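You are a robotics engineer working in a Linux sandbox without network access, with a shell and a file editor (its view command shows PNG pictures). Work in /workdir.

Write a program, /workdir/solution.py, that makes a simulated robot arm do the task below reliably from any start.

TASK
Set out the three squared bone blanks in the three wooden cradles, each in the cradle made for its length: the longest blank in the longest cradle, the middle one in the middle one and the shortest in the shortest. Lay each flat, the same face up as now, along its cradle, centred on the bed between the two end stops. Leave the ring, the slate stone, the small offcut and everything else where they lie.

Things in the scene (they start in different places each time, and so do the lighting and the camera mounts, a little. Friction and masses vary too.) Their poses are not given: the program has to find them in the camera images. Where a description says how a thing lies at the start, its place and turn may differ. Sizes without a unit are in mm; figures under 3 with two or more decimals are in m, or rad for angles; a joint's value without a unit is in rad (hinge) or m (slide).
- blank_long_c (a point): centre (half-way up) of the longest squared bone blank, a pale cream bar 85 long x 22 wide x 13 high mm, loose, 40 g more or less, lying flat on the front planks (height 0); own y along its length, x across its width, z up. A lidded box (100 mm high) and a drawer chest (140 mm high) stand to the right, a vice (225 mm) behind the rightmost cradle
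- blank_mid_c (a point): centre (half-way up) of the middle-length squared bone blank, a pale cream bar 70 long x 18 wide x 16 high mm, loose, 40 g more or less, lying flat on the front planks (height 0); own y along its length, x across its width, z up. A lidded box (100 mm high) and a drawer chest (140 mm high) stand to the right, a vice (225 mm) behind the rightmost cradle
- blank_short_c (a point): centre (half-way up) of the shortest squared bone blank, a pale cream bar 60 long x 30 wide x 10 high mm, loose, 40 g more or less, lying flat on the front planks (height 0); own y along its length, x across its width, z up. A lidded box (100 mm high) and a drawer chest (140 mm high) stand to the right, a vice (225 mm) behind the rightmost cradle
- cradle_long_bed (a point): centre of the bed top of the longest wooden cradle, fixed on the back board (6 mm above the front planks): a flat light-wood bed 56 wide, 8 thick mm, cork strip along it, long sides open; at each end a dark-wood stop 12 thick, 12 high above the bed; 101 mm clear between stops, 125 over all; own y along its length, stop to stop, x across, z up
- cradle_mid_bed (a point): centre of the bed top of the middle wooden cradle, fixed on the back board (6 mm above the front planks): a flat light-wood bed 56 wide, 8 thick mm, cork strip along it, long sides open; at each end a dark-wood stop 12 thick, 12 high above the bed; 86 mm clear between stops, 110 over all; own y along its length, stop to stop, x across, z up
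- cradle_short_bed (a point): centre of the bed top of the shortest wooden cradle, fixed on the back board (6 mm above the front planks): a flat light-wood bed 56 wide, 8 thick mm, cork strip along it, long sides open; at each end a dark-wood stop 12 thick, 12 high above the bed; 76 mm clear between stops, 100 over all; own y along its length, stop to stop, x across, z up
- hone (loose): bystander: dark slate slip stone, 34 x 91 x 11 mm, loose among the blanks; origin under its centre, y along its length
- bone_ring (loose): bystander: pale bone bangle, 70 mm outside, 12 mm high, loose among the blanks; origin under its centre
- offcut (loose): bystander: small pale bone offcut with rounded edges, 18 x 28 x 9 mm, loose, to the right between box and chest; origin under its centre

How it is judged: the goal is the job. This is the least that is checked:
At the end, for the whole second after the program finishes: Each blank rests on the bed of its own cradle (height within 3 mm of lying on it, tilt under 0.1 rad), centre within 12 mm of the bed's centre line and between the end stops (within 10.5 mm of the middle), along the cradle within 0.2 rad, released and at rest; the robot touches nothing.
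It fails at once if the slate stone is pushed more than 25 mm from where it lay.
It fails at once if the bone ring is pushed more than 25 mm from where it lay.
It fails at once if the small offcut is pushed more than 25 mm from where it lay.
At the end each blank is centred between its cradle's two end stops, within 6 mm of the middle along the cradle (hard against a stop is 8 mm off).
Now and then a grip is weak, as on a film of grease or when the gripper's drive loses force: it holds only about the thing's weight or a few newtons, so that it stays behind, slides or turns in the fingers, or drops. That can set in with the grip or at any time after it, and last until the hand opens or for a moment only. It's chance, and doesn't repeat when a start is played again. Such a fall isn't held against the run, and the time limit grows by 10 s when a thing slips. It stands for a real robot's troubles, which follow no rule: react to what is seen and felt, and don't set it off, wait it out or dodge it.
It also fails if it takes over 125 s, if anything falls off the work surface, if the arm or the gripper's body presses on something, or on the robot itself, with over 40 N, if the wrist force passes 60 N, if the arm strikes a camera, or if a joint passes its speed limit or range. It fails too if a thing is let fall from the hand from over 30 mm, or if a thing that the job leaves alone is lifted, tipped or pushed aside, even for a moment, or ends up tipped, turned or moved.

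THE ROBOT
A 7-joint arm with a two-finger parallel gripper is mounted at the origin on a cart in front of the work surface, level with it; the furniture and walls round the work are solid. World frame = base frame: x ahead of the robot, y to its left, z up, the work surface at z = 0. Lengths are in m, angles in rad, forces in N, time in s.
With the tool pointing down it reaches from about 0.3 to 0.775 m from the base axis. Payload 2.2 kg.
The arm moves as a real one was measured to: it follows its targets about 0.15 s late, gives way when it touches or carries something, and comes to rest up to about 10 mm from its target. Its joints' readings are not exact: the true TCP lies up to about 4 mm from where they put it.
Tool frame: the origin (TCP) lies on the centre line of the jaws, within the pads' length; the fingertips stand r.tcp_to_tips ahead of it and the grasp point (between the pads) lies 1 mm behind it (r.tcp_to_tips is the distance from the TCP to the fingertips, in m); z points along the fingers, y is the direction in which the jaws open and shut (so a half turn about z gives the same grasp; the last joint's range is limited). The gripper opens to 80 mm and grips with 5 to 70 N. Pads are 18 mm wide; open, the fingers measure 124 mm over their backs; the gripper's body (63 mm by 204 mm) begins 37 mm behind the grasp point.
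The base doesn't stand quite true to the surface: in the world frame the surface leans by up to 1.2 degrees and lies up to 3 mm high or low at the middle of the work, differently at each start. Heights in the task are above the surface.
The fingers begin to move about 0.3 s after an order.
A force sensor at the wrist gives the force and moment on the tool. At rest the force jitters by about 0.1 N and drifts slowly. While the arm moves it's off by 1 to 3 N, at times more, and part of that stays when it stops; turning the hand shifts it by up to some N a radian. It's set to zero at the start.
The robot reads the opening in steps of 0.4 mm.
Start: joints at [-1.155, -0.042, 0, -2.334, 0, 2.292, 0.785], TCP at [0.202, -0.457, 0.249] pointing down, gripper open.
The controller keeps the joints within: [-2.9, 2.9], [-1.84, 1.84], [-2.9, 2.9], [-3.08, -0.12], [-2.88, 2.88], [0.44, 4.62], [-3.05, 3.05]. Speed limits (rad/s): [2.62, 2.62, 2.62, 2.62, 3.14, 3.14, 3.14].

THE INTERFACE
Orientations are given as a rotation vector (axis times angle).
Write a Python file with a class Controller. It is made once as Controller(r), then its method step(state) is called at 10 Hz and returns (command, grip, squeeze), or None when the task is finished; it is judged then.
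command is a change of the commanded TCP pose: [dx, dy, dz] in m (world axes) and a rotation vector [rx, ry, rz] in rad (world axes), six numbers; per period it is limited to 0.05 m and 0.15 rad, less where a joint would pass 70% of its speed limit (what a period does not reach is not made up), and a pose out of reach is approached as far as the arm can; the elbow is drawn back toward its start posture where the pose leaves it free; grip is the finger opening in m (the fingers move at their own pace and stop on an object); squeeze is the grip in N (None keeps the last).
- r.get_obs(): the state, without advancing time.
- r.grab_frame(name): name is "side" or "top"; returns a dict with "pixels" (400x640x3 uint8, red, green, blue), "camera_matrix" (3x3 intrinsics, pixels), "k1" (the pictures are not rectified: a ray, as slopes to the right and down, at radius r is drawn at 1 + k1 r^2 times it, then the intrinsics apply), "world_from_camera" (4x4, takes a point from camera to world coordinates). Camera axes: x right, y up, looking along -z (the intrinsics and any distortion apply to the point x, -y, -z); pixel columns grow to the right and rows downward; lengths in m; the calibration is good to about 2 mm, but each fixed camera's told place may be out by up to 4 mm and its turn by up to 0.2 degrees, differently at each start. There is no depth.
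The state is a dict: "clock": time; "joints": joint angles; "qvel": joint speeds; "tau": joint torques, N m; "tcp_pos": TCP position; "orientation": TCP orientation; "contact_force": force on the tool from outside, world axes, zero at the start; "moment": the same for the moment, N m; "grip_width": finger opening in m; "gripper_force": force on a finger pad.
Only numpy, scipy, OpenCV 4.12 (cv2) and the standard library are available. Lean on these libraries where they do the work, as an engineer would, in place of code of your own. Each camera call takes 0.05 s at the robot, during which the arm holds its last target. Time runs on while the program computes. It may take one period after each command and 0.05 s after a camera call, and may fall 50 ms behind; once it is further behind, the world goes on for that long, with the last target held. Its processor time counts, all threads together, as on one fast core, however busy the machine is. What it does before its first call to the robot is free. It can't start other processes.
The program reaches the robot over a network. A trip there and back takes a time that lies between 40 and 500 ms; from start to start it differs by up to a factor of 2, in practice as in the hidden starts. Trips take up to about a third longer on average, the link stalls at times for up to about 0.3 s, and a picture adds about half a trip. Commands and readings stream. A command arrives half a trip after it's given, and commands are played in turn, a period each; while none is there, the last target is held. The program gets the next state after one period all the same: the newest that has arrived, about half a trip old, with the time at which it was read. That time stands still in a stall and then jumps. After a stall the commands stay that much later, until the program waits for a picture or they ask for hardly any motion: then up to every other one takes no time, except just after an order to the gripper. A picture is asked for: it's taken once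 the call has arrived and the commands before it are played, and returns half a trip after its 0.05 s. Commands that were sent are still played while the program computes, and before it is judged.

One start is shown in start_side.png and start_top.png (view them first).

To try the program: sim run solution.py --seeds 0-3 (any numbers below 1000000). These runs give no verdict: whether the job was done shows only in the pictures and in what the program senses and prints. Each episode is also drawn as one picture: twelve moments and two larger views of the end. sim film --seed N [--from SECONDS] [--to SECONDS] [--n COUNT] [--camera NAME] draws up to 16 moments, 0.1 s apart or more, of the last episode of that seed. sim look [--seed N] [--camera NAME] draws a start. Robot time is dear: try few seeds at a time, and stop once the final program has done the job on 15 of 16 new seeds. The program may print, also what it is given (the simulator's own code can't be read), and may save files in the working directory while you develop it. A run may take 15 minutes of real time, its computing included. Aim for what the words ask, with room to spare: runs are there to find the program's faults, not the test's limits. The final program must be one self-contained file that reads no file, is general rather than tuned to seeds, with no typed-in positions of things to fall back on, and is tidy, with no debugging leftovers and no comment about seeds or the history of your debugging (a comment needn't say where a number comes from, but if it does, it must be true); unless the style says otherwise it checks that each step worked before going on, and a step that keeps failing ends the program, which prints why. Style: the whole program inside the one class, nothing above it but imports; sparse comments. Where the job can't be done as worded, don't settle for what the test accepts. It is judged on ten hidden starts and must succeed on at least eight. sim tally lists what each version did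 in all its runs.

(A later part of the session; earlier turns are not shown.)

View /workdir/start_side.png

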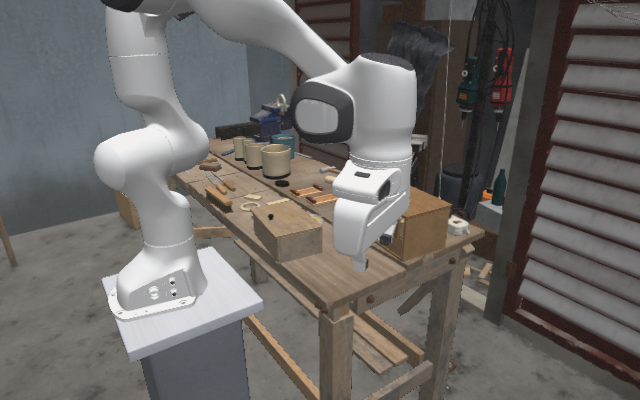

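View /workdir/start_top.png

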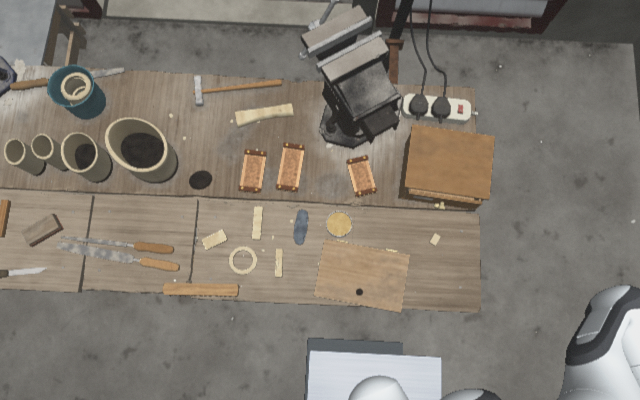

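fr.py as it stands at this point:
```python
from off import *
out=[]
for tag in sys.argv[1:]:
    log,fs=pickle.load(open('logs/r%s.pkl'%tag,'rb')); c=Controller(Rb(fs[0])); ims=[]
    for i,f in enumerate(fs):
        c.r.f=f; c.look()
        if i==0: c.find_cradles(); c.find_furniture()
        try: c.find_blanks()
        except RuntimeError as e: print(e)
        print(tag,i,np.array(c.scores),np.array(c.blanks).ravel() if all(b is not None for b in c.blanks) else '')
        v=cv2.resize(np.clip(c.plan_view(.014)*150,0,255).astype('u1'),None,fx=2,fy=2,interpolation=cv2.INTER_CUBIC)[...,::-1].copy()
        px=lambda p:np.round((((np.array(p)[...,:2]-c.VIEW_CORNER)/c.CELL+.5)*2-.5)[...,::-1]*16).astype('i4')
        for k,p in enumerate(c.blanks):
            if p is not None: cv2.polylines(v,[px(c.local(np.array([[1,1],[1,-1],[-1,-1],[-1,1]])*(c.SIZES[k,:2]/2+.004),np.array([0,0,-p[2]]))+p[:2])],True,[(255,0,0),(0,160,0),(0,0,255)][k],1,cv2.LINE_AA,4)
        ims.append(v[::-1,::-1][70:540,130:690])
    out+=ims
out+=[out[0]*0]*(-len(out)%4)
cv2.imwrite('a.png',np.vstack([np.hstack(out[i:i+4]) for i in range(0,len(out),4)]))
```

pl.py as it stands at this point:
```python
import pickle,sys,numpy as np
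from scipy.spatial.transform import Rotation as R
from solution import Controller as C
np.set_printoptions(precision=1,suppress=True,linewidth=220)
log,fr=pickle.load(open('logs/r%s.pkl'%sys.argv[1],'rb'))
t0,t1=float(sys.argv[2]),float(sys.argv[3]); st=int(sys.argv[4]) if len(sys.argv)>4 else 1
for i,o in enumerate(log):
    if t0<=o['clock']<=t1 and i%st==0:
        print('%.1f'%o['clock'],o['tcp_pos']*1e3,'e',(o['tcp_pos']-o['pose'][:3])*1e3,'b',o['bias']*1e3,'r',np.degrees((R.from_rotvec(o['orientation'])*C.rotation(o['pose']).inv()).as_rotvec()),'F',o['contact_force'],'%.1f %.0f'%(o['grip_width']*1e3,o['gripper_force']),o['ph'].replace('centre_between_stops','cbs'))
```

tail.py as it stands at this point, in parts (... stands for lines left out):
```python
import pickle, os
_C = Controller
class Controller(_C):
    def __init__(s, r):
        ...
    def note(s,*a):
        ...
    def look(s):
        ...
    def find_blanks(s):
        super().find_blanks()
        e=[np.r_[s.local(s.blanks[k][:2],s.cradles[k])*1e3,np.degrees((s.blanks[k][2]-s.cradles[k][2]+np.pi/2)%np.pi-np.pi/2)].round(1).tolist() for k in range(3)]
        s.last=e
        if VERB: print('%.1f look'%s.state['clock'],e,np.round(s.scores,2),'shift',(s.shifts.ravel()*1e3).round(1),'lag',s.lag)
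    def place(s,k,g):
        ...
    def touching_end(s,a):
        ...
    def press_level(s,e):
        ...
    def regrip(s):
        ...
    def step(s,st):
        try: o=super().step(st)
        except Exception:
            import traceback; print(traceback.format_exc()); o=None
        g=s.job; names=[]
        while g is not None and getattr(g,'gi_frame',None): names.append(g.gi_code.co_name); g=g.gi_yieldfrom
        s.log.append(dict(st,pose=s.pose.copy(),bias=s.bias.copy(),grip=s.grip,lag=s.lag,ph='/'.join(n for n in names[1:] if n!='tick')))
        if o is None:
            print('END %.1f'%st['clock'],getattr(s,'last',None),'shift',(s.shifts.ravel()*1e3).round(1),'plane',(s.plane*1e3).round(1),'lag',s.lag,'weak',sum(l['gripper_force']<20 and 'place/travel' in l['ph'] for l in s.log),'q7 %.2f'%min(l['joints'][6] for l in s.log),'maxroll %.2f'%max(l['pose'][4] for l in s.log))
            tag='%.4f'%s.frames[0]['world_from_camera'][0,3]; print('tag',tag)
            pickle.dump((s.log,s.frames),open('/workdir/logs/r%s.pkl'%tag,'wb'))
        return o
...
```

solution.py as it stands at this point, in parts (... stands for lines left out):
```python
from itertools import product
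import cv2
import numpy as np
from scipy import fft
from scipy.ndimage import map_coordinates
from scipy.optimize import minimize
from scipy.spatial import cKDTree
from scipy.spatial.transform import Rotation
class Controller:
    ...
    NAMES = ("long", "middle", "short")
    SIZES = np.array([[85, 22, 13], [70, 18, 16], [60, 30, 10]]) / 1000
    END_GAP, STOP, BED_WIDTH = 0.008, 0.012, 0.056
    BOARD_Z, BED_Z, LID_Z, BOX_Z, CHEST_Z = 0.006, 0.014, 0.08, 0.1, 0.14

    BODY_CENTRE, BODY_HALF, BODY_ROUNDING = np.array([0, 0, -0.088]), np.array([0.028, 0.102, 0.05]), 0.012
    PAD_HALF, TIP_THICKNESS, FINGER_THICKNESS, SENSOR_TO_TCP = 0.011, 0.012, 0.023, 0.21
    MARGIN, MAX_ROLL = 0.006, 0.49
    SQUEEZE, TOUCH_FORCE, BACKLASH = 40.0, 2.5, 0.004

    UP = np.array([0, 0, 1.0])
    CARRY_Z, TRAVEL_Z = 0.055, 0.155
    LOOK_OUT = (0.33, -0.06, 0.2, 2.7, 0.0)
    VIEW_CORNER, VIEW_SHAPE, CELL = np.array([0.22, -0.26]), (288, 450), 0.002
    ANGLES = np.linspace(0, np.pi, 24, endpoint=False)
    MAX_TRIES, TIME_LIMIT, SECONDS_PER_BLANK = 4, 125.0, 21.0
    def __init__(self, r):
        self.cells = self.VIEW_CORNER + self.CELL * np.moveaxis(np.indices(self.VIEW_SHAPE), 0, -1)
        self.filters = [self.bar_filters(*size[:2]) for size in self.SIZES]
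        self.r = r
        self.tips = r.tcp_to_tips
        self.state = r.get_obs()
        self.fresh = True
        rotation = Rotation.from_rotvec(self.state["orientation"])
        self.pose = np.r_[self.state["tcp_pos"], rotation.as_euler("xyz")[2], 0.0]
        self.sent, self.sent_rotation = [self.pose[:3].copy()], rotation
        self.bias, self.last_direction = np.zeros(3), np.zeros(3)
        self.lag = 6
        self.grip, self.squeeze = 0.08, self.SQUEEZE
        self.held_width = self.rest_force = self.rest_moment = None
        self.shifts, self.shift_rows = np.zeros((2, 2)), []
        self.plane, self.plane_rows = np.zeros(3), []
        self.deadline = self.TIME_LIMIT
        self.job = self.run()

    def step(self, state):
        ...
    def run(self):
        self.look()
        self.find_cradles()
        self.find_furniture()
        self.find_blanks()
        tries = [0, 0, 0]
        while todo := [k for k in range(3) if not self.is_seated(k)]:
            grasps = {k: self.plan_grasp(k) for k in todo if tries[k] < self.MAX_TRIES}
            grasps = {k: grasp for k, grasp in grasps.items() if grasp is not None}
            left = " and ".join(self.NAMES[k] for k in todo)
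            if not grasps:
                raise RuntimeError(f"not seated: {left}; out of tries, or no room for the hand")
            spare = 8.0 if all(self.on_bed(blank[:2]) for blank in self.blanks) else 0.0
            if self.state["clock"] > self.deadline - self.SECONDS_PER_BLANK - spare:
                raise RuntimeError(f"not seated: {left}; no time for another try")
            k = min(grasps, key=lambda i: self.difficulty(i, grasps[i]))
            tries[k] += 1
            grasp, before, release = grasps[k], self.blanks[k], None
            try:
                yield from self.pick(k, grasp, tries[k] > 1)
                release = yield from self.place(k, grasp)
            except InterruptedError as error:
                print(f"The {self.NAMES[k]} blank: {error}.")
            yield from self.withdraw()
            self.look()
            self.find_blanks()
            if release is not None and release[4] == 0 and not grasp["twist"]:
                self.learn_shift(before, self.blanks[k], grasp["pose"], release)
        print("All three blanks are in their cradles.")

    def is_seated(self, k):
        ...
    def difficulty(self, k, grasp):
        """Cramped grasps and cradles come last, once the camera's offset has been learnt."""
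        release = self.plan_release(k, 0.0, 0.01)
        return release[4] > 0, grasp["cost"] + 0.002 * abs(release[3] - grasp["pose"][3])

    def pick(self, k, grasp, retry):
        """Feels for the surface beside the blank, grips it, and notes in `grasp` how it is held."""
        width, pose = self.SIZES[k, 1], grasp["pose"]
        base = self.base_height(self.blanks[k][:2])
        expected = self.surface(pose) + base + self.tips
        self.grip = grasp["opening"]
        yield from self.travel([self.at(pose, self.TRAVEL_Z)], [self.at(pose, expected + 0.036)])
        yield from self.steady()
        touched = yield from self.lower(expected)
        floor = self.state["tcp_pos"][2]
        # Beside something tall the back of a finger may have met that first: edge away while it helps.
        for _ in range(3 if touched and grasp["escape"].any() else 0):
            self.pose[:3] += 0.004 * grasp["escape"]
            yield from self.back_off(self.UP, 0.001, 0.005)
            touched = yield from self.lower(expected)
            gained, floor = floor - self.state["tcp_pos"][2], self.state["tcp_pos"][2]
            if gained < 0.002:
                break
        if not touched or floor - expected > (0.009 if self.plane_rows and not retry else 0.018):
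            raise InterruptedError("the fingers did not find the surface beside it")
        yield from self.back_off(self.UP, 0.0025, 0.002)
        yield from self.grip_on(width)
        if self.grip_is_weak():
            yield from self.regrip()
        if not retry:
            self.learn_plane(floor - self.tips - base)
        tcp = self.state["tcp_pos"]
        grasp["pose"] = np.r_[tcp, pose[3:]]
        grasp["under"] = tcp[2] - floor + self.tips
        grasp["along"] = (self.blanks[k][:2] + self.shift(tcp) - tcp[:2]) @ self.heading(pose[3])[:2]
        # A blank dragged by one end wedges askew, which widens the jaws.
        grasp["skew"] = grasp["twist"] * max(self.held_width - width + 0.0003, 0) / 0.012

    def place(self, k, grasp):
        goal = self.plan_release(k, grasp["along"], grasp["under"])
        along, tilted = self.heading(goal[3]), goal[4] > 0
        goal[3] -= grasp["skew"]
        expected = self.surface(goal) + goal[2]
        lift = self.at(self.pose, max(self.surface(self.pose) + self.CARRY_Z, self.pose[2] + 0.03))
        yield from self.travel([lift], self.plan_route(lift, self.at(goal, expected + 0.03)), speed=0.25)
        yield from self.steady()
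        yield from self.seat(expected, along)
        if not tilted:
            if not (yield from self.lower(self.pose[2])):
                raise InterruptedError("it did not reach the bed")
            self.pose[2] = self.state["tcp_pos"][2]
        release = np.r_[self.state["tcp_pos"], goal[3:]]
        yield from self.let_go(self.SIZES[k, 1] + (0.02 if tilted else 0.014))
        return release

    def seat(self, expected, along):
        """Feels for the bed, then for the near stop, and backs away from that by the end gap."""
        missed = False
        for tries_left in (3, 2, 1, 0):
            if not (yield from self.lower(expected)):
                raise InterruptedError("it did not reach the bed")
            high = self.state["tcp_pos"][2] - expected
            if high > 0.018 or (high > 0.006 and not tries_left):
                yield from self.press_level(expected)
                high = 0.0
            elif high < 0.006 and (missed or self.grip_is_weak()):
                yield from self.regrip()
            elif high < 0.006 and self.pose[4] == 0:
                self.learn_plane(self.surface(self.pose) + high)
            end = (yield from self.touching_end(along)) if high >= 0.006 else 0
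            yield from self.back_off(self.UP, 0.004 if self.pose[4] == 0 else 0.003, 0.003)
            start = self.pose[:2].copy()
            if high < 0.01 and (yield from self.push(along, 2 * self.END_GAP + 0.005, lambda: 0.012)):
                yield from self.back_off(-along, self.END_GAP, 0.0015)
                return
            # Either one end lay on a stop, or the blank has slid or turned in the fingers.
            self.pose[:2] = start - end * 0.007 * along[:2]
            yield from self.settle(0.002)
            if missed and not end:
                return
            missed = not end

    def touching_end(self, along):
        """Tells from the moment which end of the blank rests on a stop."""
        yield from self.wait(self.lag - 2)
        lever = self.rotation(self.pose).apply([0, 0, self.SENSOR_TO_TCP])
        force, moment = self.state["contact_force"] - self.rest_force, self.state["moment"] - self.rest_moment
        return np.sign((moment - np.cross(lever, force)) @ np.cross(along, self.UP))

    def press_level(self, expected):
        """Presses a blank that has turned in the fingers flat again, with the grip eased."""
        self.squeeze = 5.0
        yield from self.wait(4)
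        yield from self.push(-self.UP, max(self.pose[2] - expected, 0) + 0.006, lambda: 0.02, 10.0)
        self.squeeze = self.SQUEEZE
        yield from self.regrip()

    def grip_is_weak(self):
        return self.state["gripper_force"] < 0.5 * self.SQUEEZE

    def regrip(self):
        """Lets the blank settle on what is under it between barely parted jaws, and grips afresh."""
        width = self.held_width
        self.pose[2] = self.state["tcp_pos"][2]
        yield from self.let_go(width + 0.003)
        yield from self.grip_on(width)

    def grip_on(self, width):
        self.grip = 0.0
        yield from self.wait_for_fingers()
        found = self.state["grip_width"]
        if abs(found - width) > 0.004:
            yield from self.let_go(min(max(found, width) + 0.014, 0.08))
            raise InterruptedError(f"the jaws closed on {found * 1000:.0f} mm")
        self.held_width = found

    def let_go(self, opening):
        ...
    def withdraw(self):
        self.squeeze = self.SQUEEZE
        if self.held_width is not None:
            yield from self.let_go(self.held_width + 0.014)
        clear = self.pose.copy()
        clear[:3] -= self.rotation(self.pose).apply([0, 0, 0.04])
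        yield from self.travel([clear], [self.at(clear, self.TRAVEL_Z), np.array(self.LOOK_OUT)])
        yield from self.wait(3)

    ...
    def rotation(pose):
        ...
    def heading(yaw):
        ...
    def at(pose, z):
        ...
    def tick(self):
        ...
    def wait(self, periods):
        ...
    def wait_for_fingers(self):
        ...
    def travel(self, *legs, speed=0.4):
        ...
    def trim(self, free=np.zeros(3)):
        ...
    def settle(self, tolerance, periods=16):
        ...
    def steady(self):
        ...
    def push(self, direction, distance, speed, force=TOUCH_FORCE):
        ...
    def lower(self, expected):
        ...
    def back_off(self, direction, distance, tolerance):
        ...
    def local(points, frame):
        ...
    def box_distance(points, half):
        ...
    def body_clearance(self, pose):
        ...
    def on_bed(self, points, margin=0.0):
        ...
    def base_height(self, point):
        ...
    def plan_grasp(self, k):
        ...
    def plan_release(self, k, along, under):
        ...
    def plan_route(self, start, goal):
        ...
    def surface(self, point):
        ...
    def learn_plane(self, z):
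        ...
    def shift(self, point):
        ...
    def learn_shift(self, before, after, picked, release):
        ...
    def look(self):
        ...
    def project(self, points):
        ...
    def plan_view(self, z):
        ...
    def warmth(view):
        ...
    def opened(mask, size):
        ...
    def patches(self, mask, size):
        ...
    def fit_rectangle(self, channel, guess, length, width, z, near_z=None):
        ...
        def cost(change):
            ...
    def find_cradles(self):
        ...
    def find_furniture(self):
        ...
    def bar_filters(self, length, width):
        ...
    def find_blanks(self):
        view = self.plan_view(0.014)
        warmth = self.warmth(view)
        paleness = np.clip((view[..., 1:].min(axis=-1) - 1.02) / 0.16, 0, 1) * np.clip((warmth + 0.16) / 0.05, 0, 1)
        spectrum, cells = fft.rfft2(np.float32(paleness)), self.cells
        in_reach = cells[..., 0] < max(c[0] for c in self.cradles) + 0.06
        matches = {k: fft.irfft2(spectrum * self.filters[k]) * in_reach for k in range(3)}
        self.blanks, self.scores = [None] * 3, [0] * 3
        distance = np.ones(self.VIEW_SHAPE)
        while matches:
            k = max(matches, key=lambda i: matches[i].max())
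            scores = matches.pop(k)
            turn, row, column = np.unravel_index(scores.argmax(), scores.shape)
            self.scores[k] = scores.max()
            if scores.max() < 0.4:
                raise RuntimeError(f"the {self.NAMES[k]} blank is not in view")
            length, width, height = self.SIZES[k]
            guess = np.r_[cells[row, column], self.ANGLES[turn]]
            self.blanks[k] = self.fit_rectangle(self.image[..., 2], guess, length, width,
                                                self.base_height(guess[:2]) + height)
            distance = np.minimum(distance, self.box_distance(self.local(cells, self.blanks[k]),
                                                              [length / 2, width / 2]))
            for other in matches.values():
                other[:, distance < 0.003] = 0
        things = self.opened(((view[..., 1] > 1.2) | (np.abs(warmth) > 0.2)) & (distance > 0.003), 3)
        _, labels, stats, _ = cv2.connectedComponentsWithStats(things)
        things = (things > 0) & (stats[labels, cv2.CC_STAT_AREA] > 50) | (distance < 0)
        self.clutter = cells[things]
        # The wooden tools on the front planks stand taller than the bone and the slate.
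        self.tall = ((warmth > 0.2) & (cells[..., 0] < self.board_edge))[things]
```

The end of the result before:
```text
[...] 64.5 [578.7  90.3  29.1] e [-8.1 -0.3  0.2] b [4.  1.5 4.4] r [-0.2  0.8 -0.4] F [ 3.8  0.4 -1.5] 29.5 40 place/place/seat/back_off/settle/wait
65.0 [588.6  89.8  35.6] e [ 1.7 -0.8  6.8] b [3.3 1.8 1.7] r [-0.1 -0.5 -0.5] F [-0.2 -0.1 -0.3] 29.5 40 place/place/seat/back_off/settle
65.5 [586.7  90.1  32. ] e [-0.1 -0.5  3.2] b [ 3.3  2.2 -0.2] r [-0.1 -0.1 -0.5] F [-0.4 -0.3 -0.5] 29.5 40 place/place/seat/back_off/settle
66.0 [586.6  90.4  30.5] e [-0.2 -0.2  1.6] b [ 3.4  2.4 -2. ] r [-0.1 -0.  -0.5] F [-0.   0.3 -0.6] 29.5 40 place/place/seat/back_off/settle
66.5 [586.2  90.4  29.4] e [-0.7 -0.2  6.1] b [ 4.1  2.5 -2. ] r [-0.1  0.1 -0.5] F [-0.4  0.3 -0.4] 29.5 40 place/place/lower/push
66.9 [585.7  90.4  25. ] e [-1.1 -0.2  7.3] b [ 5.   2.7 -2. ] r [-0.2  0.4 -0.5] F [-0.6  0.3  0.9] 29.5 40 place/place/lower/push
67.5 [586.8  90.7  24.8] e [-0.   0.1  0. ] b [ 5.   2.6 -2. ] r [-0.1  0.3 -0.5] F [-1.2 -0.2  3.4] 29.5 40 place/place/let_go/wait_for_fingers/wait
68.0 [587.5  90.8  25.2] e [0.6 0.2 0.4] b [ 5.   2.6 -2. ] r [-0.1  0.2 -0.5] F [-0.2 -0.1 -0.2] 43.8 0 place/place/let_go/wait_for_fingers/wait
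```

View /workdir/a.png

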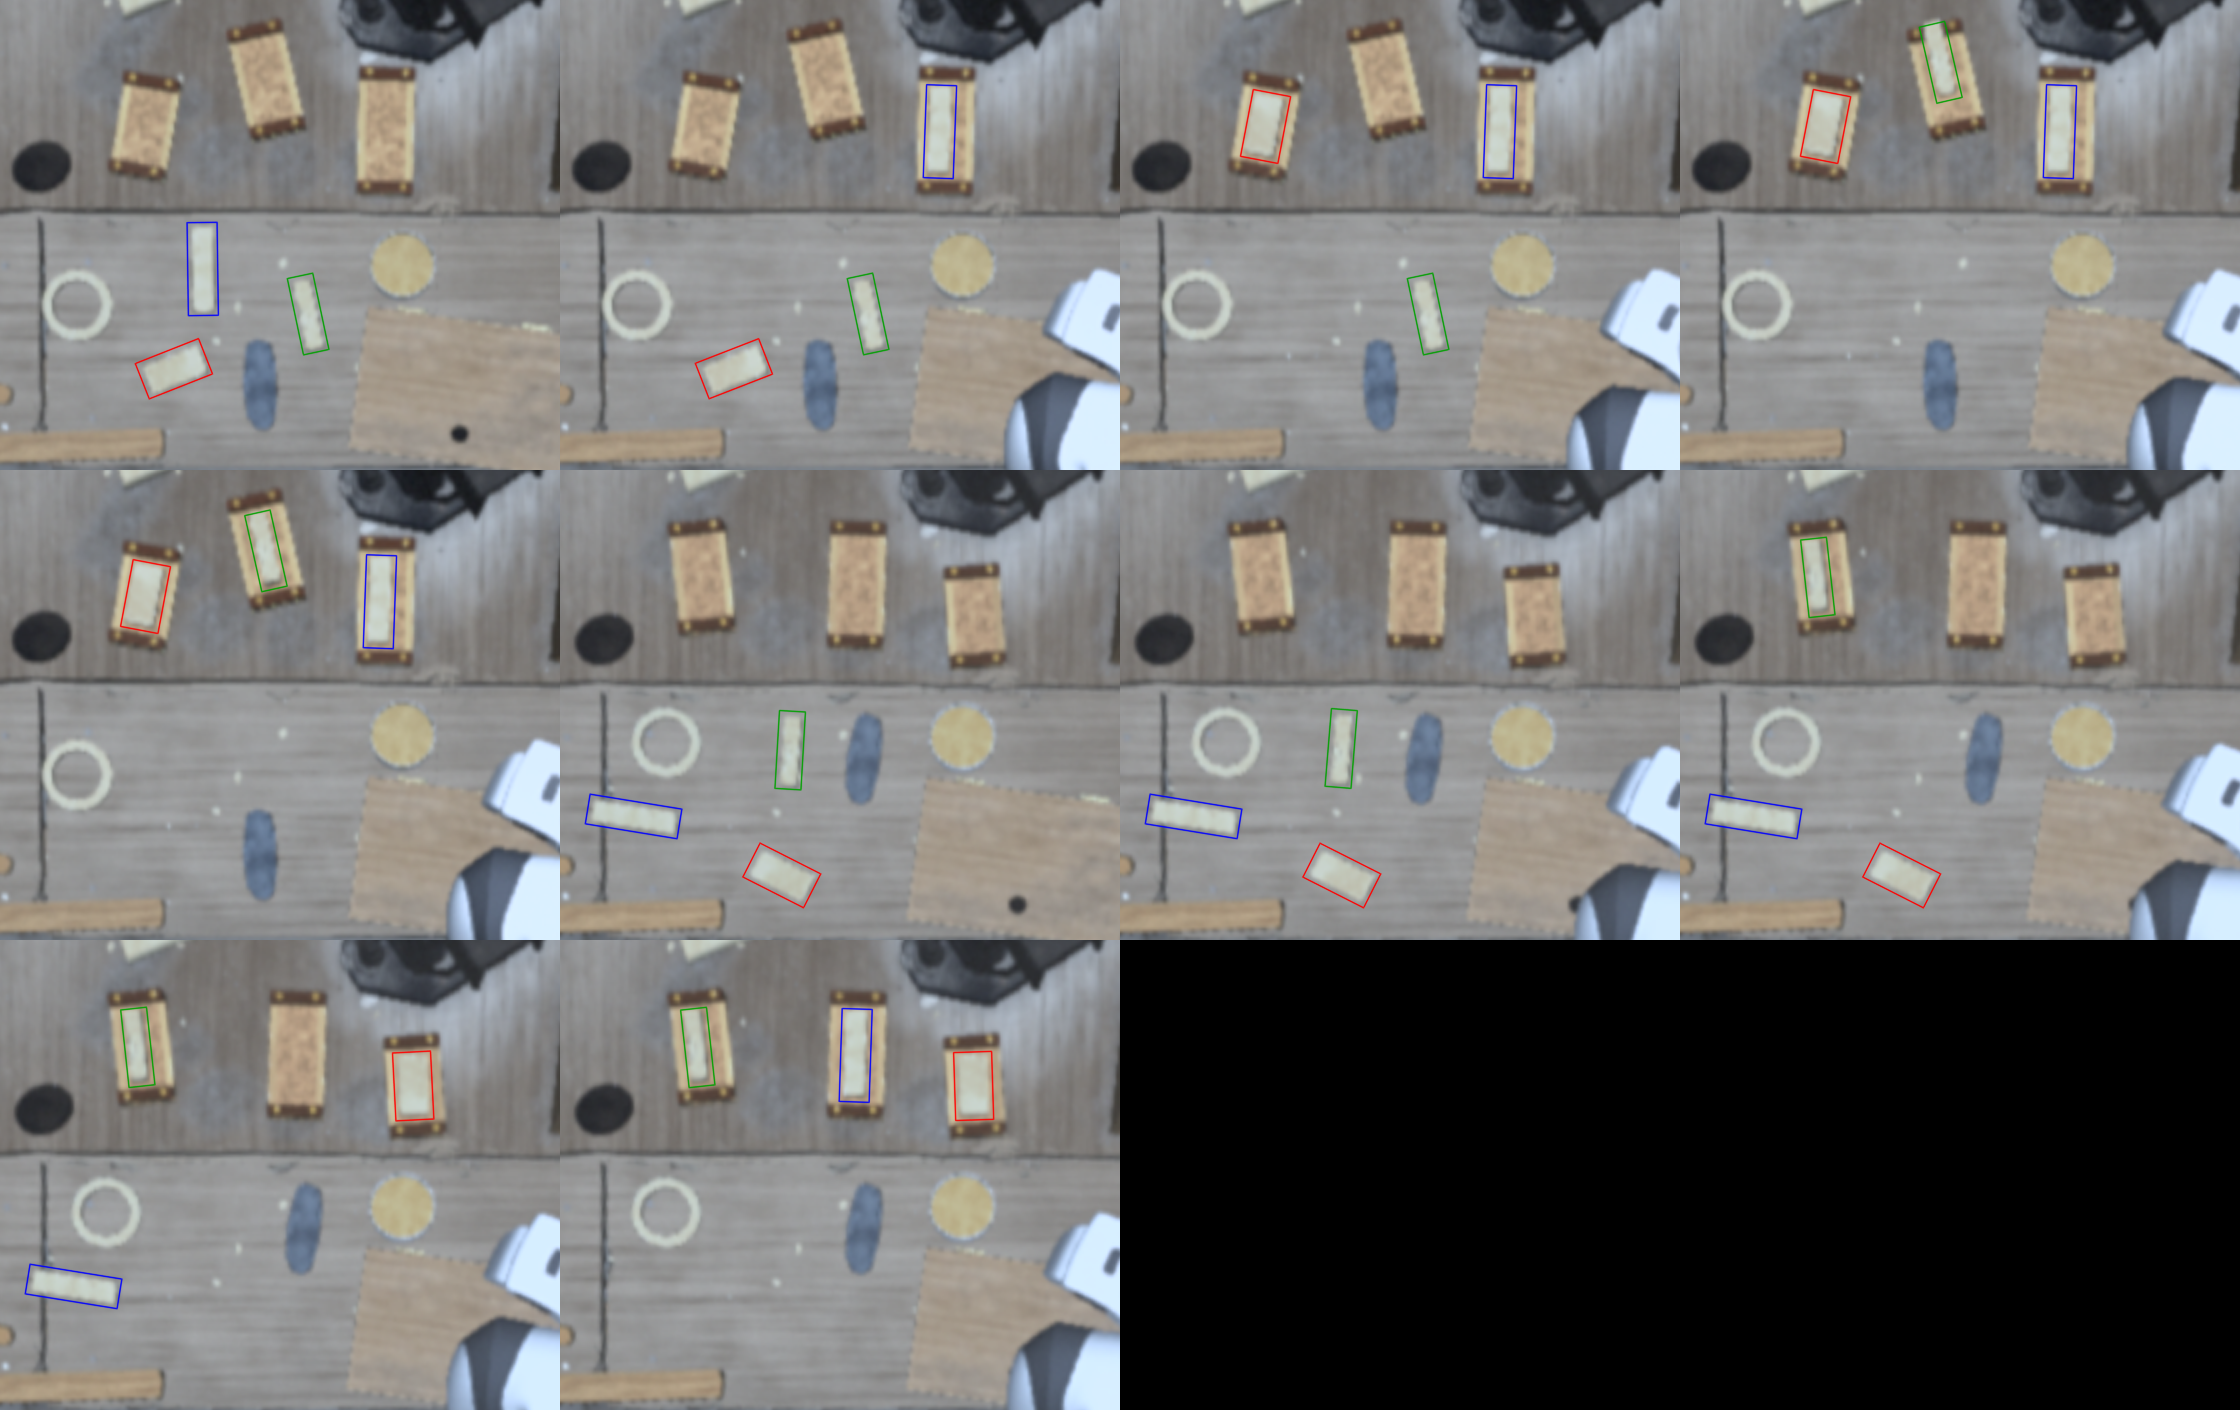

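```bash
cd /workdir; python3 - <<'E'
exec(open('ed.py').read())
blk("    def seat(self","    def touching_end",'''    def seat(self, expected, along):
        """Feels for the bed, then for the near stop, and backs away from that by the end gap."""
        aim = self.pose[:2].copy()
        high = yield from self.land(expected)
        if 0.006 < high < 0.018:
            end = yield from self.touching_end(along)
            yield from self.move_along(-end * 0.007 * along[:2])
            before, high = high, (yield from self.land(expected))
            # Still as high: the blank has turned in the fingers, or the bed lies above where it was expected.
            if high > 0.006 and abs(high - before) < 0.005:
                yield from self.move_along(aim - self.pose[:2])
                high = yield from self.land(expected)
        if high > 0.006:
            yield from self.press_level(expected)
        elif self.grip_is_weak():
            yield from self.regrip()
        elif self.pose[4] == 0:
            self.learn_plane(self.surface(self.pose) + high)
        for last_try in (False, True):
            yield from self.back_off(self.UP, 0.004 if self.pose[4] == 0 else 0.003, 0.003)
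            start = self.pose[:2].copy()
            if (yield from self.push(along, 2 * self.END_GAP + 0.005, lambda: 0.012)):
                yield from self.back_off(-along, self.END_GAP, 0.0015)
                return
            # No stop was felt: the blank has slid or turned in the fingers.
            self.pose[:2] = start
            yield from self.settle(0.002)
            if not last_try:
                yield from self.land(expected)
                yield from self.regrip()

    def land(self, expected):
        """Lowers the blank until it touches; returns how far above `expected` that is."""
        if not (yield from self.lower(expected)):
            raise InterruptedError("it did not reach the bed")
        return self.state["tcp_pos"][2] - expected

    def move_along(self, offset):
        yield from self.back_off(self.UP, 0.004, 0.01)
        self.pose[:2] += offset
        yield from self.settle(0.003)

''')
rep('''            if not (yield from self.lower(self.pose[2])):
                raise InterruptedError("it did not reach the bed")
''','''            yield from self.land(self.pose[2])
''')
rep('''        goal[3] -= grasp["skew"]
''','''        goal[3] -= grasp["skew"]
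        goal[:3] -= self.DESCENT_DRIFT * along
''')
rep("SQUEEZE, TOUCH_FORCE, BACKLASH = 40.0, 2.5, 0.004","SQUEEZE, TOUCH_FORCE = 40.0, 2.5\n    # Joint friction: lost motion on reversing, and the drift toward the base as a descent begins.\n    BACKLASH, DESCENT_DRIFT = 0.004, 0.002")
rep('''        if self.held_width is not None:
            yield from self.let_go(self.held_width + 0.014)
''','''        if self.held_width is not None:
            opening, self.held_width = self.held_width + 0.014, None
            yield from self.lower(self.surface(self.pose) + self.BED_Z)
            yield from self.let_go(opening)
''')
rep("if abs(found - width) > 0.004:","if not width - 0.0015 < found < width + 0.004:")
rep('''        width = self.held_width
        self.pose[2] = self.state["tcp_pos"][2]
        yield from self.let_go(width + 0.003)
        yield from self.grip_on(width)

    def grip_on(self, width):
        self.grip = 0.0
''','''        self.pose[2] = self.state["tcp_pos"][2]
        yield from self.let_go(self.held_width + 0.003)
        yield from self.grip_on()

    def grip_on(self):
        width, self.grip = self.SIZES[self.current, 1], 0.0
''')
rep("        yield from self.grip_on(width)\n","        yield from self.grip_on()\n")
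rep("k = min(grasps, key","k = self.current = min(grasps, key")
rep("self.held_width = self.rest_force","self.current = self.held_width = self.rest_force")
rep('''        """Cramped grasps and cradles come last, once the camera's offset has been learnt."""
        release = self.plan_release(k, 0.0, 0.01)
        return release[4] > 0,''','''        """Blocked cradles and touch-ups wait; cramped work waits for the camera's offset to be learnt."""
        apart = [np.linalg.norm(blank[:2] - self.cradles[k][:2]) for blank in self.blanks]
        blocked, touch_up = np.delete(apart, k).min() < 0.06, apart[k] < 0.012
        release = self.plan_release(k, 0.0, 0.01)
        return blocked, touch_up, release[4] > 0,''')
rep("self.blanks, self.scores = [None] * 3, [0] * 3","self.blanks = [None] * 3")
rep("            self.scores[k] = scores.max()\n","")
save()
E
sed -i 's/np.array(c.scores),\?//' off.py fr.py; sed -i 's/np.round(s.scores,2),//' tail.py
cat solution.py tail.py > drop.py; cat >> drop.py <<'E'
_D=Controller
class Controller(_D):
    n=0; done=False
    def step(s,st):
        o=super().step(st)
        if o is None: return o
        ph=s.log[-1]['ph']
        if not s.done and s.current==1 and 'place/travel' in ph and s.pose[0]>(.5,.56,.6)[int(s.frames[0]['world_from_camera'][0,3]*1e4)%3]-.02: s.done=True; s.n=4; print('DROP at',s.pose.round(3))
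        if s.n>0: s.n-=1; return o[0],s.SIZES[1,1]+.004,o[2]
        return o
E
sim run drop.py --seeds 20,22,23,26 | grep -v drawn
```

```text
seed 20: ran (89.69 s, 1.62 s of it while the program computed)
  peaks (forces smoothed over 0.04 s; joint_speed as a share of its limit): {'wrist_N': 11.82, 'joint_speed': 0.48}
  printed:
    11.9 0 cost 0.0 open 50 along 0.8 under 8.4 width 21.5 twist 0 skew 0.0 esc 0
    36.9 1 cost 0.0 open 46 along 0.3 under 9.6 width 17.8 twist 0 skew 0.0 esc 0
    DROP at [0.593 0.255 0.055 3.038 0.   ]
    The middle blank: it slipped from the fingers.
    51.5 2 cost 12.5 open 78 along 0.8 under 9.2 width 29.5 twist 0 skew 0.0 esc 0
    74.2 1 cost 0.0 open 46 along 1.3 under 9.0 width 17.8 twist 0 skew 0.0 esc 0
    All three blanks are in their cradles.
    END 87.6 [[-0.2, -5.1, 0.2], [0.0, 0.4, -2.2], [-0.7, 1.1, -0.5]] shift [2.7 2.6 1.3 3.9] plane [ 1.5 14.  -8.5] lag 5 weak 0 q7 -2.34 maxroll 0.00
    tag 0.2225
seed 22: ran (89.28 s, 1.17 s of it while the program computed)
  peaks (forces smoothed over 0.04 s; joint_speed as a share of its limit): {'wrist_N': 11.02, 'joint_speed': 0.53}
  printed:
    12.2 1 cost 0.0 open 46 along 0.8 under 8.4 width 17.8 twist 0 skew 0.0 esc 0
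    DROP at [0.59  0.348 0.053 3.26  0.   ]
    The middle blank: it slipped from the fingers.
    27.0 0 cost 0.0 open 50 along 1.3 under 8.6 width 21.5 twist 0 skew 0.0 esc 0
    50.5 2 cost 1.5 open 52 along -0.0 under 10.1 width 29.5 twist 0 skew 0.0 esc 0
    73.7 1 cost 0.0 open 46 along 1.1 under 8.7 width 17.8 twist 0 skew 0.0 esc 0
    All three blanks are in their cradles.
    END 87.4 [[0.5, -1.7, -1.6], [1.7, -0.8, 0.7], [0.8, -2.1, -1.2]] shift [2.4 2.8 2.5 2.2] plane [-0.  -3.8 -2.3] lag 5 weak 0 q7 -2.23 maxroll 0.00
    tag 0.2471
seed 23: ran (92.96 s, 1.56 s of it while the program computed)
  peaks (forces smoothed over 0.04 s; joint_speed as a share of its limit): {'wrist_N': 11.53, 'joint_speed': 0.52}
  printed:
    11.4 1 cost 0.0 open 46 along 0.4 under 8.5 width 17.8 twist 0 skew 0.0 esc 0
    DROP at [0.485 0.287 0.057 2.625 0.   ]
    The middle blank: it slipped from the fingers.
    26.6 2 cost 0.0 open 58 along -1.2 under 8.5 width 29.5 twist 0 skew 0.0 esc 0
    52.5 0 cost 0.1 open 50 along -0.3 under 9.4 width 21.5 twist 0 skew 0.0 esc 0
    77.6 1 cost 13.6 open 40 along -17.5 under 8.5 width 17.8 twist 0 skew 0.0 esc 0
    All three blanks are in their cradles.
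    END 91.2 [[2.0, -0.5, 0.2], [0.6, -0.5, -1.2], [1.2, -2.0, -0.1]] shift [ 0.4  1.4 -0.1  2.2] plane [ 4.1 13.5 -5.3] lag 5 weak 4 q7 -2.06 maxroll 0.00
    tag 0.2074
seed 26: ran (96.63 s, 1.69 s of it while the program computed)
  peaks (forces smoothed over 0.04 s; joint_speed as a share of its limit): {'wrist_N': 9.87, 'joint_speed': 0.55}
  printed:
    11.8 1 cost 0.0 open 46 along 1.0 under 8.5 width 17.8 twist 0 skew 0.0 esc 0
    DROP at [0.549 0.286 0.053 3.132 0.   ]
    The middle blank: it slipped from the fingers.
    27.9 2 cost 0.0 open 58 along -1.2 under 8.7 width 29.5 twist 0 skew 0.0 esc 0
    55.5 0 cost 1.3 open 44 along 0.3 under 9.9 width 21.5 twist 0 skew 0.0 esc 0
    80.5 1 cost 7.1 open 34 along 1.3 under 8.8 width 17.8 twist 0 skew 0.0 esc 0
    All three blanks are in their cradles.
    END 94.6 [[1.3, 0.2, -0.2], [0.7, -1.0, -0.9], [1.4, 5.9, -1.0]] shift [ 4.7 -3.4  5.1 -5.1] plane [-0.7  1.5 -4.9] lag 6 weak 2 q7 -2.22 maxroll 0.00
    tag 0.2171
4 run
```

```bash
cd /workdir; python3 fr.py 0.2074 0.2171 0.2225 >/dev/null; python3 pl.py 0.2171 58 72 6 | cut -c1-160; sed -n 1,135p solution.py
```

View /workdir/a.png

```text
58.5 [588.7 212.6  61.4] e [-27.    5.6   7.9] b [-1.8  1.2  3.4] r [  0.4  -1.  -13.1] F [-0.5 -0.3 -1.1] 21.5 40 place/place/steady/settle/wait
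59.1 [611.1 205.4  58.5] e [-4.6 -1.5  5. ] b [1.2 2.2 0.3] r [ 0.4 -0.6 -1. ] F [-0.3 -0.3 -0.8] 21.5 40 place/place/steady/settle
59.7 [613.5 205.8  55.5] e [-2.2 -1.1  2. ] b [ 3.   3.2 -1.5] r [ 0.2 -0.6 -0.6] F [ 0.1 -0.6 -0.4] 21.5 40 place/place/steady/settle
60.3 [615.5 206.9  54.1] e [-0.2 -0.1  0.5] b [ 3.1  3.2 -1.9] r [ 0.2 -0.6 -0.6] F [-0.4 -0.  -0.2] 21.5 40 place/place/steady/settle
60.8 [615.6 206.9  53.6] e [-0.1 -0.1 12. ] b [ 3.2  3.3 -1.9] r [ 0.2 -0.6 -0.6] F [-0.1  0.3 -0.3] 21.5 40 place/place/seat/land/lower/push
61.4 [613.1 206.   40.2] e [-2.6 -0.9 11.8] b [ 5.3  4.  -1.9] r [-0.2  0.3 -0.6] F [-0.6  0.2  0.1] 21.5 40 place/place/seat/land/lower/push
62.1 [614.8 206.8  28.4] e [-0.9 -0.2  8.5] b [ 6.1  4.2 -1.9] r [-0.3  0.8 -0.6] F [-0.4 -0.4 -0.4] 21.5 40 place/place/seat/land/lower/push
62.7 [615.5 207.1  23.7] e [-0.2  0.1 -4. ] b [6.4 4.3 2.1] r [-0.4  1.  -0.6] F [-1.4 -0.3  3.3] 21.5 40 place/place/seat/back_off/settle/wait
63.3 [620.8 208.8  27.1] e [ 5.1  1.8 -0.6] b [4.4 3.5 2.3] r [-0.1  0.4 -0.6] F [-0.1 -0.1 -0.2] 21.5 40 place/place/seat/back_off/settle
63.9 [620.7 208.9  27. ] e [ 5.   1.9 -0.8] b [0.7 2.1 2.8] r [-0.1  0.4 -0.6] F [-0.4  0.1 -0.2] 21.5 40 place/place/seat/back_off/settle
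64.5 [618.3 207.9  25.8] e [ 3.8  0.9 -1.9] b [-1.7  1.2  4.5] r [-0.2  0.7 -0.6] F [-0.1  0.2 -0.8] 21.5 40 place/place/seat/push
65.1 [614.  207.2  27.4] e [ 6.7 -0.  -0.3] b [-1.7  1.   4.6] r [-0.3  0.9 -0.5] F [-0.2 -0.7 -0.8] 21.5 40 place/place/seat/push
65.7 [607.6 207.1  28.1] e [ 7.5 -0.4  0.4] b [-1.7  1.1  4.4] r [-0.4  1.1 -0.4] F [ 1.4 -0.  -1.2] 21.5 40 place/place/seat/push
66.3 [610.8 205.8  31. ] e [-4.6 -1.2  3.2] b [2.3 1.  4.3] r [-0.2 -0.  -0.5] F [-0.6 -0.8 -0.8] 21.5 40 place/place/seat/back_off/settle/wait
66.9 [614.9 204.7  32.9] e [-0.5 -2.3  5.2] b [ 2.5  3.2 -1.1] r [-0.1 -0.4 -0.6] F [ 0.2  0.5 -0.7] 21.5 40 place/place/seat/back_off/settle
67.5 [615.  206.4  30.1] e [-0.4 -0.6  2.3] b [ 3.3  3.8 -2.5] r [-0.1 -0.3 -0.5] F [-0.2 -0.3 -0.3] 21.5 40 place/place/seat/back_off/settle
68.0 [614.5 206.5  27.3] e [-0.9 -0.5  6.5] b [ 4.3  4.1 -2.6] r [-0.2 -0.1 -0.5] F [ 0.1 -0.  -0.1] 21.5 40 place/place/land/lower/push
68.6 [615.4 207.   23.1] e [-0.  0.  0.] b [ 4.3  4.1 -2.6] r [-0.2  0.  -0.5] F [-1.  -0.5  3.6] 21.5 40 place/place/let_go/wait_for_fingers/wait
69.2 [616.3 207.5  23.5] e [0.9 0.5 0.4] b [ 4.3  4.1 -2.6] r [-0.1 -0.1 -0.5] F [-0.2 -0.1 -0.2] 23.8 0 place/place/let_go/wait_for_fingers/wait
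69.8 [616.3 207.5  23.5] e [  0.9   0.5 -23.6] b [ 4.3  4.1 -2.6] r [-0.1 -0.  -0.5] F [-0.3  0.3 -0.1] 35.9 0 withdraw/travel
70.4 [626.2 210.5  56.8] e [ 10.8   3.5 -61.5] b [ 4.3  4.1 -2.6] r [ 0.1 -1.  -0.6] F [-0.7  0.1 -0.1] 35.9 0 withdraw/travel
71.1 [615.5 196.8 140.6] e [114.3  96.6 -32.4] b [ 4.3  4.1 -2.6] r [-0.4 -0.6  7.8] F [-1.5  0.9 -0.3] 35.9 0 withdraw/travel
71.7 [494.1  87.9 170.1] e [146.9 131.9 -27.2] b [ 4.3  4.1 -2.6] r [-0.8  2.4 12.3] F [ 0.3  3.7 -0.3] 35.9 0 withdraw/travel
from itertools import product

import cv2
import numpy as np
from scipy import fft
from scipy.ndimage import map_coordinates
from scipy.optimize import minimize
from scipy.spatial import cKDTree
from scipy.spatial.transform import Rotation


class Controller:
    """Lays three bone blanks in their cradles.

    A thing's pose is (x, y, angle) as the top camera sees it. A hand pose is
    (x, y, z, yaw, roll): the tool's x axis runs along the blank, and roll turns about it.
    """

    NAMES = ("long", "middle", "short")
    SIZES = np.array([[85, 22, 13], [70, 18, 16], [60, 30, 10]]) / 1000
    END_GAP, STOP, BED_WIDTH = 0.008, 0.012, 0.056
    BOARD_Z, BED_Z, LID_Z, BOX_Z, CHEST_Z = 0.006, 0.014, 0.08, 0.1, 0.14

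    BODY_CENTRE, BODY_HALF, BODY_ROUNDING = np.array([0, 0, -0.088]), np.array([0.028, 0.102, 0.05]), 0.012
    PAD_HALF, TIP_THICKNESS, FINGER_THICKNESS, SENSOR_TO_TCP = 0.011, 0.012, 0.023, 0.21
    MARGIN, MAX_ROLL = 0.006, 0.49
    SQUEEZE, TOUCH_FORCE = 40.0, 2.5
    # Joint friction: lost motion on reversing, and the drift toward the base as a descent begins.
    BACKLASH, DESCENT_DRIFT = 0.004, 0.002

    UP = np.array([0, 0, 1.0])
    CARRY_Z, TRAVEL_Z = 0.055, 0.155
    LOOK_OUT = (0.33, -0.06, 0.2, 2.7, 0.0)
    VIEW_CORNER, VIEW_SHAPE, CELL = np.array([0.22, -0.26]), (288, 450), 0.002
    ANGLES = np.linspace(0, np.pi, 24, endpoint=False)
    MAX_TRIES, TIME_LIMIT, SECONDS_PER_BLANK = 4, 125.0, 21.0

    def __init__(self, r):
        self.cells = self.VIEW_CORNER + self.CELL * np.moveaxis(np.indices(self.VIEW_SHAPE), 0, -1)
        self.filters = [self.bar_filters(*size[:2]) for size in self.SIZES]
        self.r = r
        self.tips = r.tcp_to_tips
        self.state = r.get_obs()
        self.fresh = True
        rotation = Rotation.from_rotvec(self.state["orientation"])
        self.pose = np.r_[self.state["tcp_pos"], rotation.as_euler("xyz")[2], 0.0]
        self.sent, self.sent_rotation = [self.pose[:3].copy()], rotation
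        self.bias, self.last_direction = np.zeros(3), np.zeros(3)
        self.lag = 6
        self.grip, self.squeeze = 0.08, self.SQUEEZE
        self.current = self.held_width = self.rest_force = self.rest_moment = None
        self.shifts, self.shift_rows = np.zeros((2, 2)), []
        self.plane, self.plane_rows = np.zeros(3), []
        self.deadline = self.TIME_LIMIT
        self.job = self.run()

    def step(self, state):
        self.fresh = state["clock"] > self.state["clock"]
        self.state = state
        try:
            next(self.job)
        except StopIteration:
            return None
        except (RuntimeError, InterruptedError) as error:
            print("Stopped:", error)
            return None
        position, rotation = self.pose[:3] + self.bias, self.rotation(self.pose)
        command = np.r_[position - self.sent[-1], (rotation * self.sent_rotation.inv()).as_rotvec()]
        self.sent.append(position)
        self.sent_rotation = rotation
        return command, self.grip, self.squeeze

    # The job

    def run(self):
        self.look()
        self.find_cradles()
        self.find_furniture()
        self.find_blanks()
        tries = [0, 0, 0]
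        while todo := [k for k in range(3) if not self.is_seated(k)]:
            grasps = {k: self.plan_grasp(k) for k in todo if tries[k] < self.MAX_TRIES}
            grasps = {k: grasp for k, grasp in grasps.items() if grasp is not None}
            left = " and ".join(self.NAMES[k] for k in todo)
            if not grasps:
                raise RuntimeError(f"not seated: {left}; out of tries, or no room for the hand")
            spare = 8.0 if all(self.on_bed(blank[:2]) for blank in self.blanks) else 0.0
            if self.state["clock"] > self.deadline - self.SECONDS_PER_BLANK - spare:
                raise RuntimeError(f"not seated: {left}; no time for another try")
            k = self.current = min(grasps, key=lambda i: self.difficulty(i, grasps[i]))
            tries[k] += 1
            grasp, before, release = grasps[k], self.blanks[k], None
            try:
                yield from self.pick(k, grasp, tries[k] > 1)
                release = yield from self.place(k, grasp)
            except InterruptedError as error:
                print(f"The {self.NAMES[k]} blank: {error}.")
            yield from self.withdraw()
            self.look()
            self.find_blanks()
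            if release is not None and release[4] == 0 and not grasp["twist"]:
                self.learn_shift(before, self.blanks[k], grasp["pose"], release)
        print("All three blanks are in their cradles.")

    def is_seated(self, k):
        along, across = np.abs(self.local(self.blanks[k][:2], self.cradles[k]))
        turn = abs(np.sin(self.blanks[k][2] - self.cradles[k][2]))
        cramped = self.plan_release(k, 0.0, 0.01)[4] > 0
        return along < 0.004 and across < (0.009 if cramped else 0.007) and turn < 0.12

    def difficulty(self, k, grasp):
        """Blocked cradles and touch-ups wait; cramped work waits for the camera's offset to be learnt."""
        apart = [np.linalg.norm(blank[:2] - self.cradles[k][:2]) for blank in self.blanks]
        blocked, touch_up = np.delete(apart, k).min() < 0.06, apart[k] < 0.012
        release = self.plan_release(k, 0.0, 0.01)
        return blocked, touch_up, release[4] > 0, grasp["cost"] + 0.002 * abs(release[3] - grasp["pose"][3])

    def pick(self, k, grasp, retry):
        """Feels for the surface beside the blank, grips it, and notes in `grasp` how it is held."""
        width, pose = self.SIZES[k, 1], grasp["pose"]
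        base = self.base_height(self.blanks[k][:2])
        expected = self.surface(pose) + base + self.tips
        self.grip = grasp["opening"]
        yield from self.travel([self.at(pose, self.TRAVEL_Z)], [self.at(pose, expected + 0.036)])
        yield from self.steady()
        touched = yield from self.lower(expected)
        floor = self.state["tcp_pos"][2]
        # Beside something tall the back of a finger may have met that first: edge away while it helps.
        for _ in range(3 if touched and grasp["escape"].any() else 0):
            self.pose[:3] += 0.004 * grasp["escape"]
            yield from self.back_off(self.UP, 0.001, 0.005)
            touched = yield from self.lower(expected)
            gained, floor = floor - self.state["tcp_pos"][2], self.state["tcp_pos"][2]
            if gained < 0.002:
                break
```

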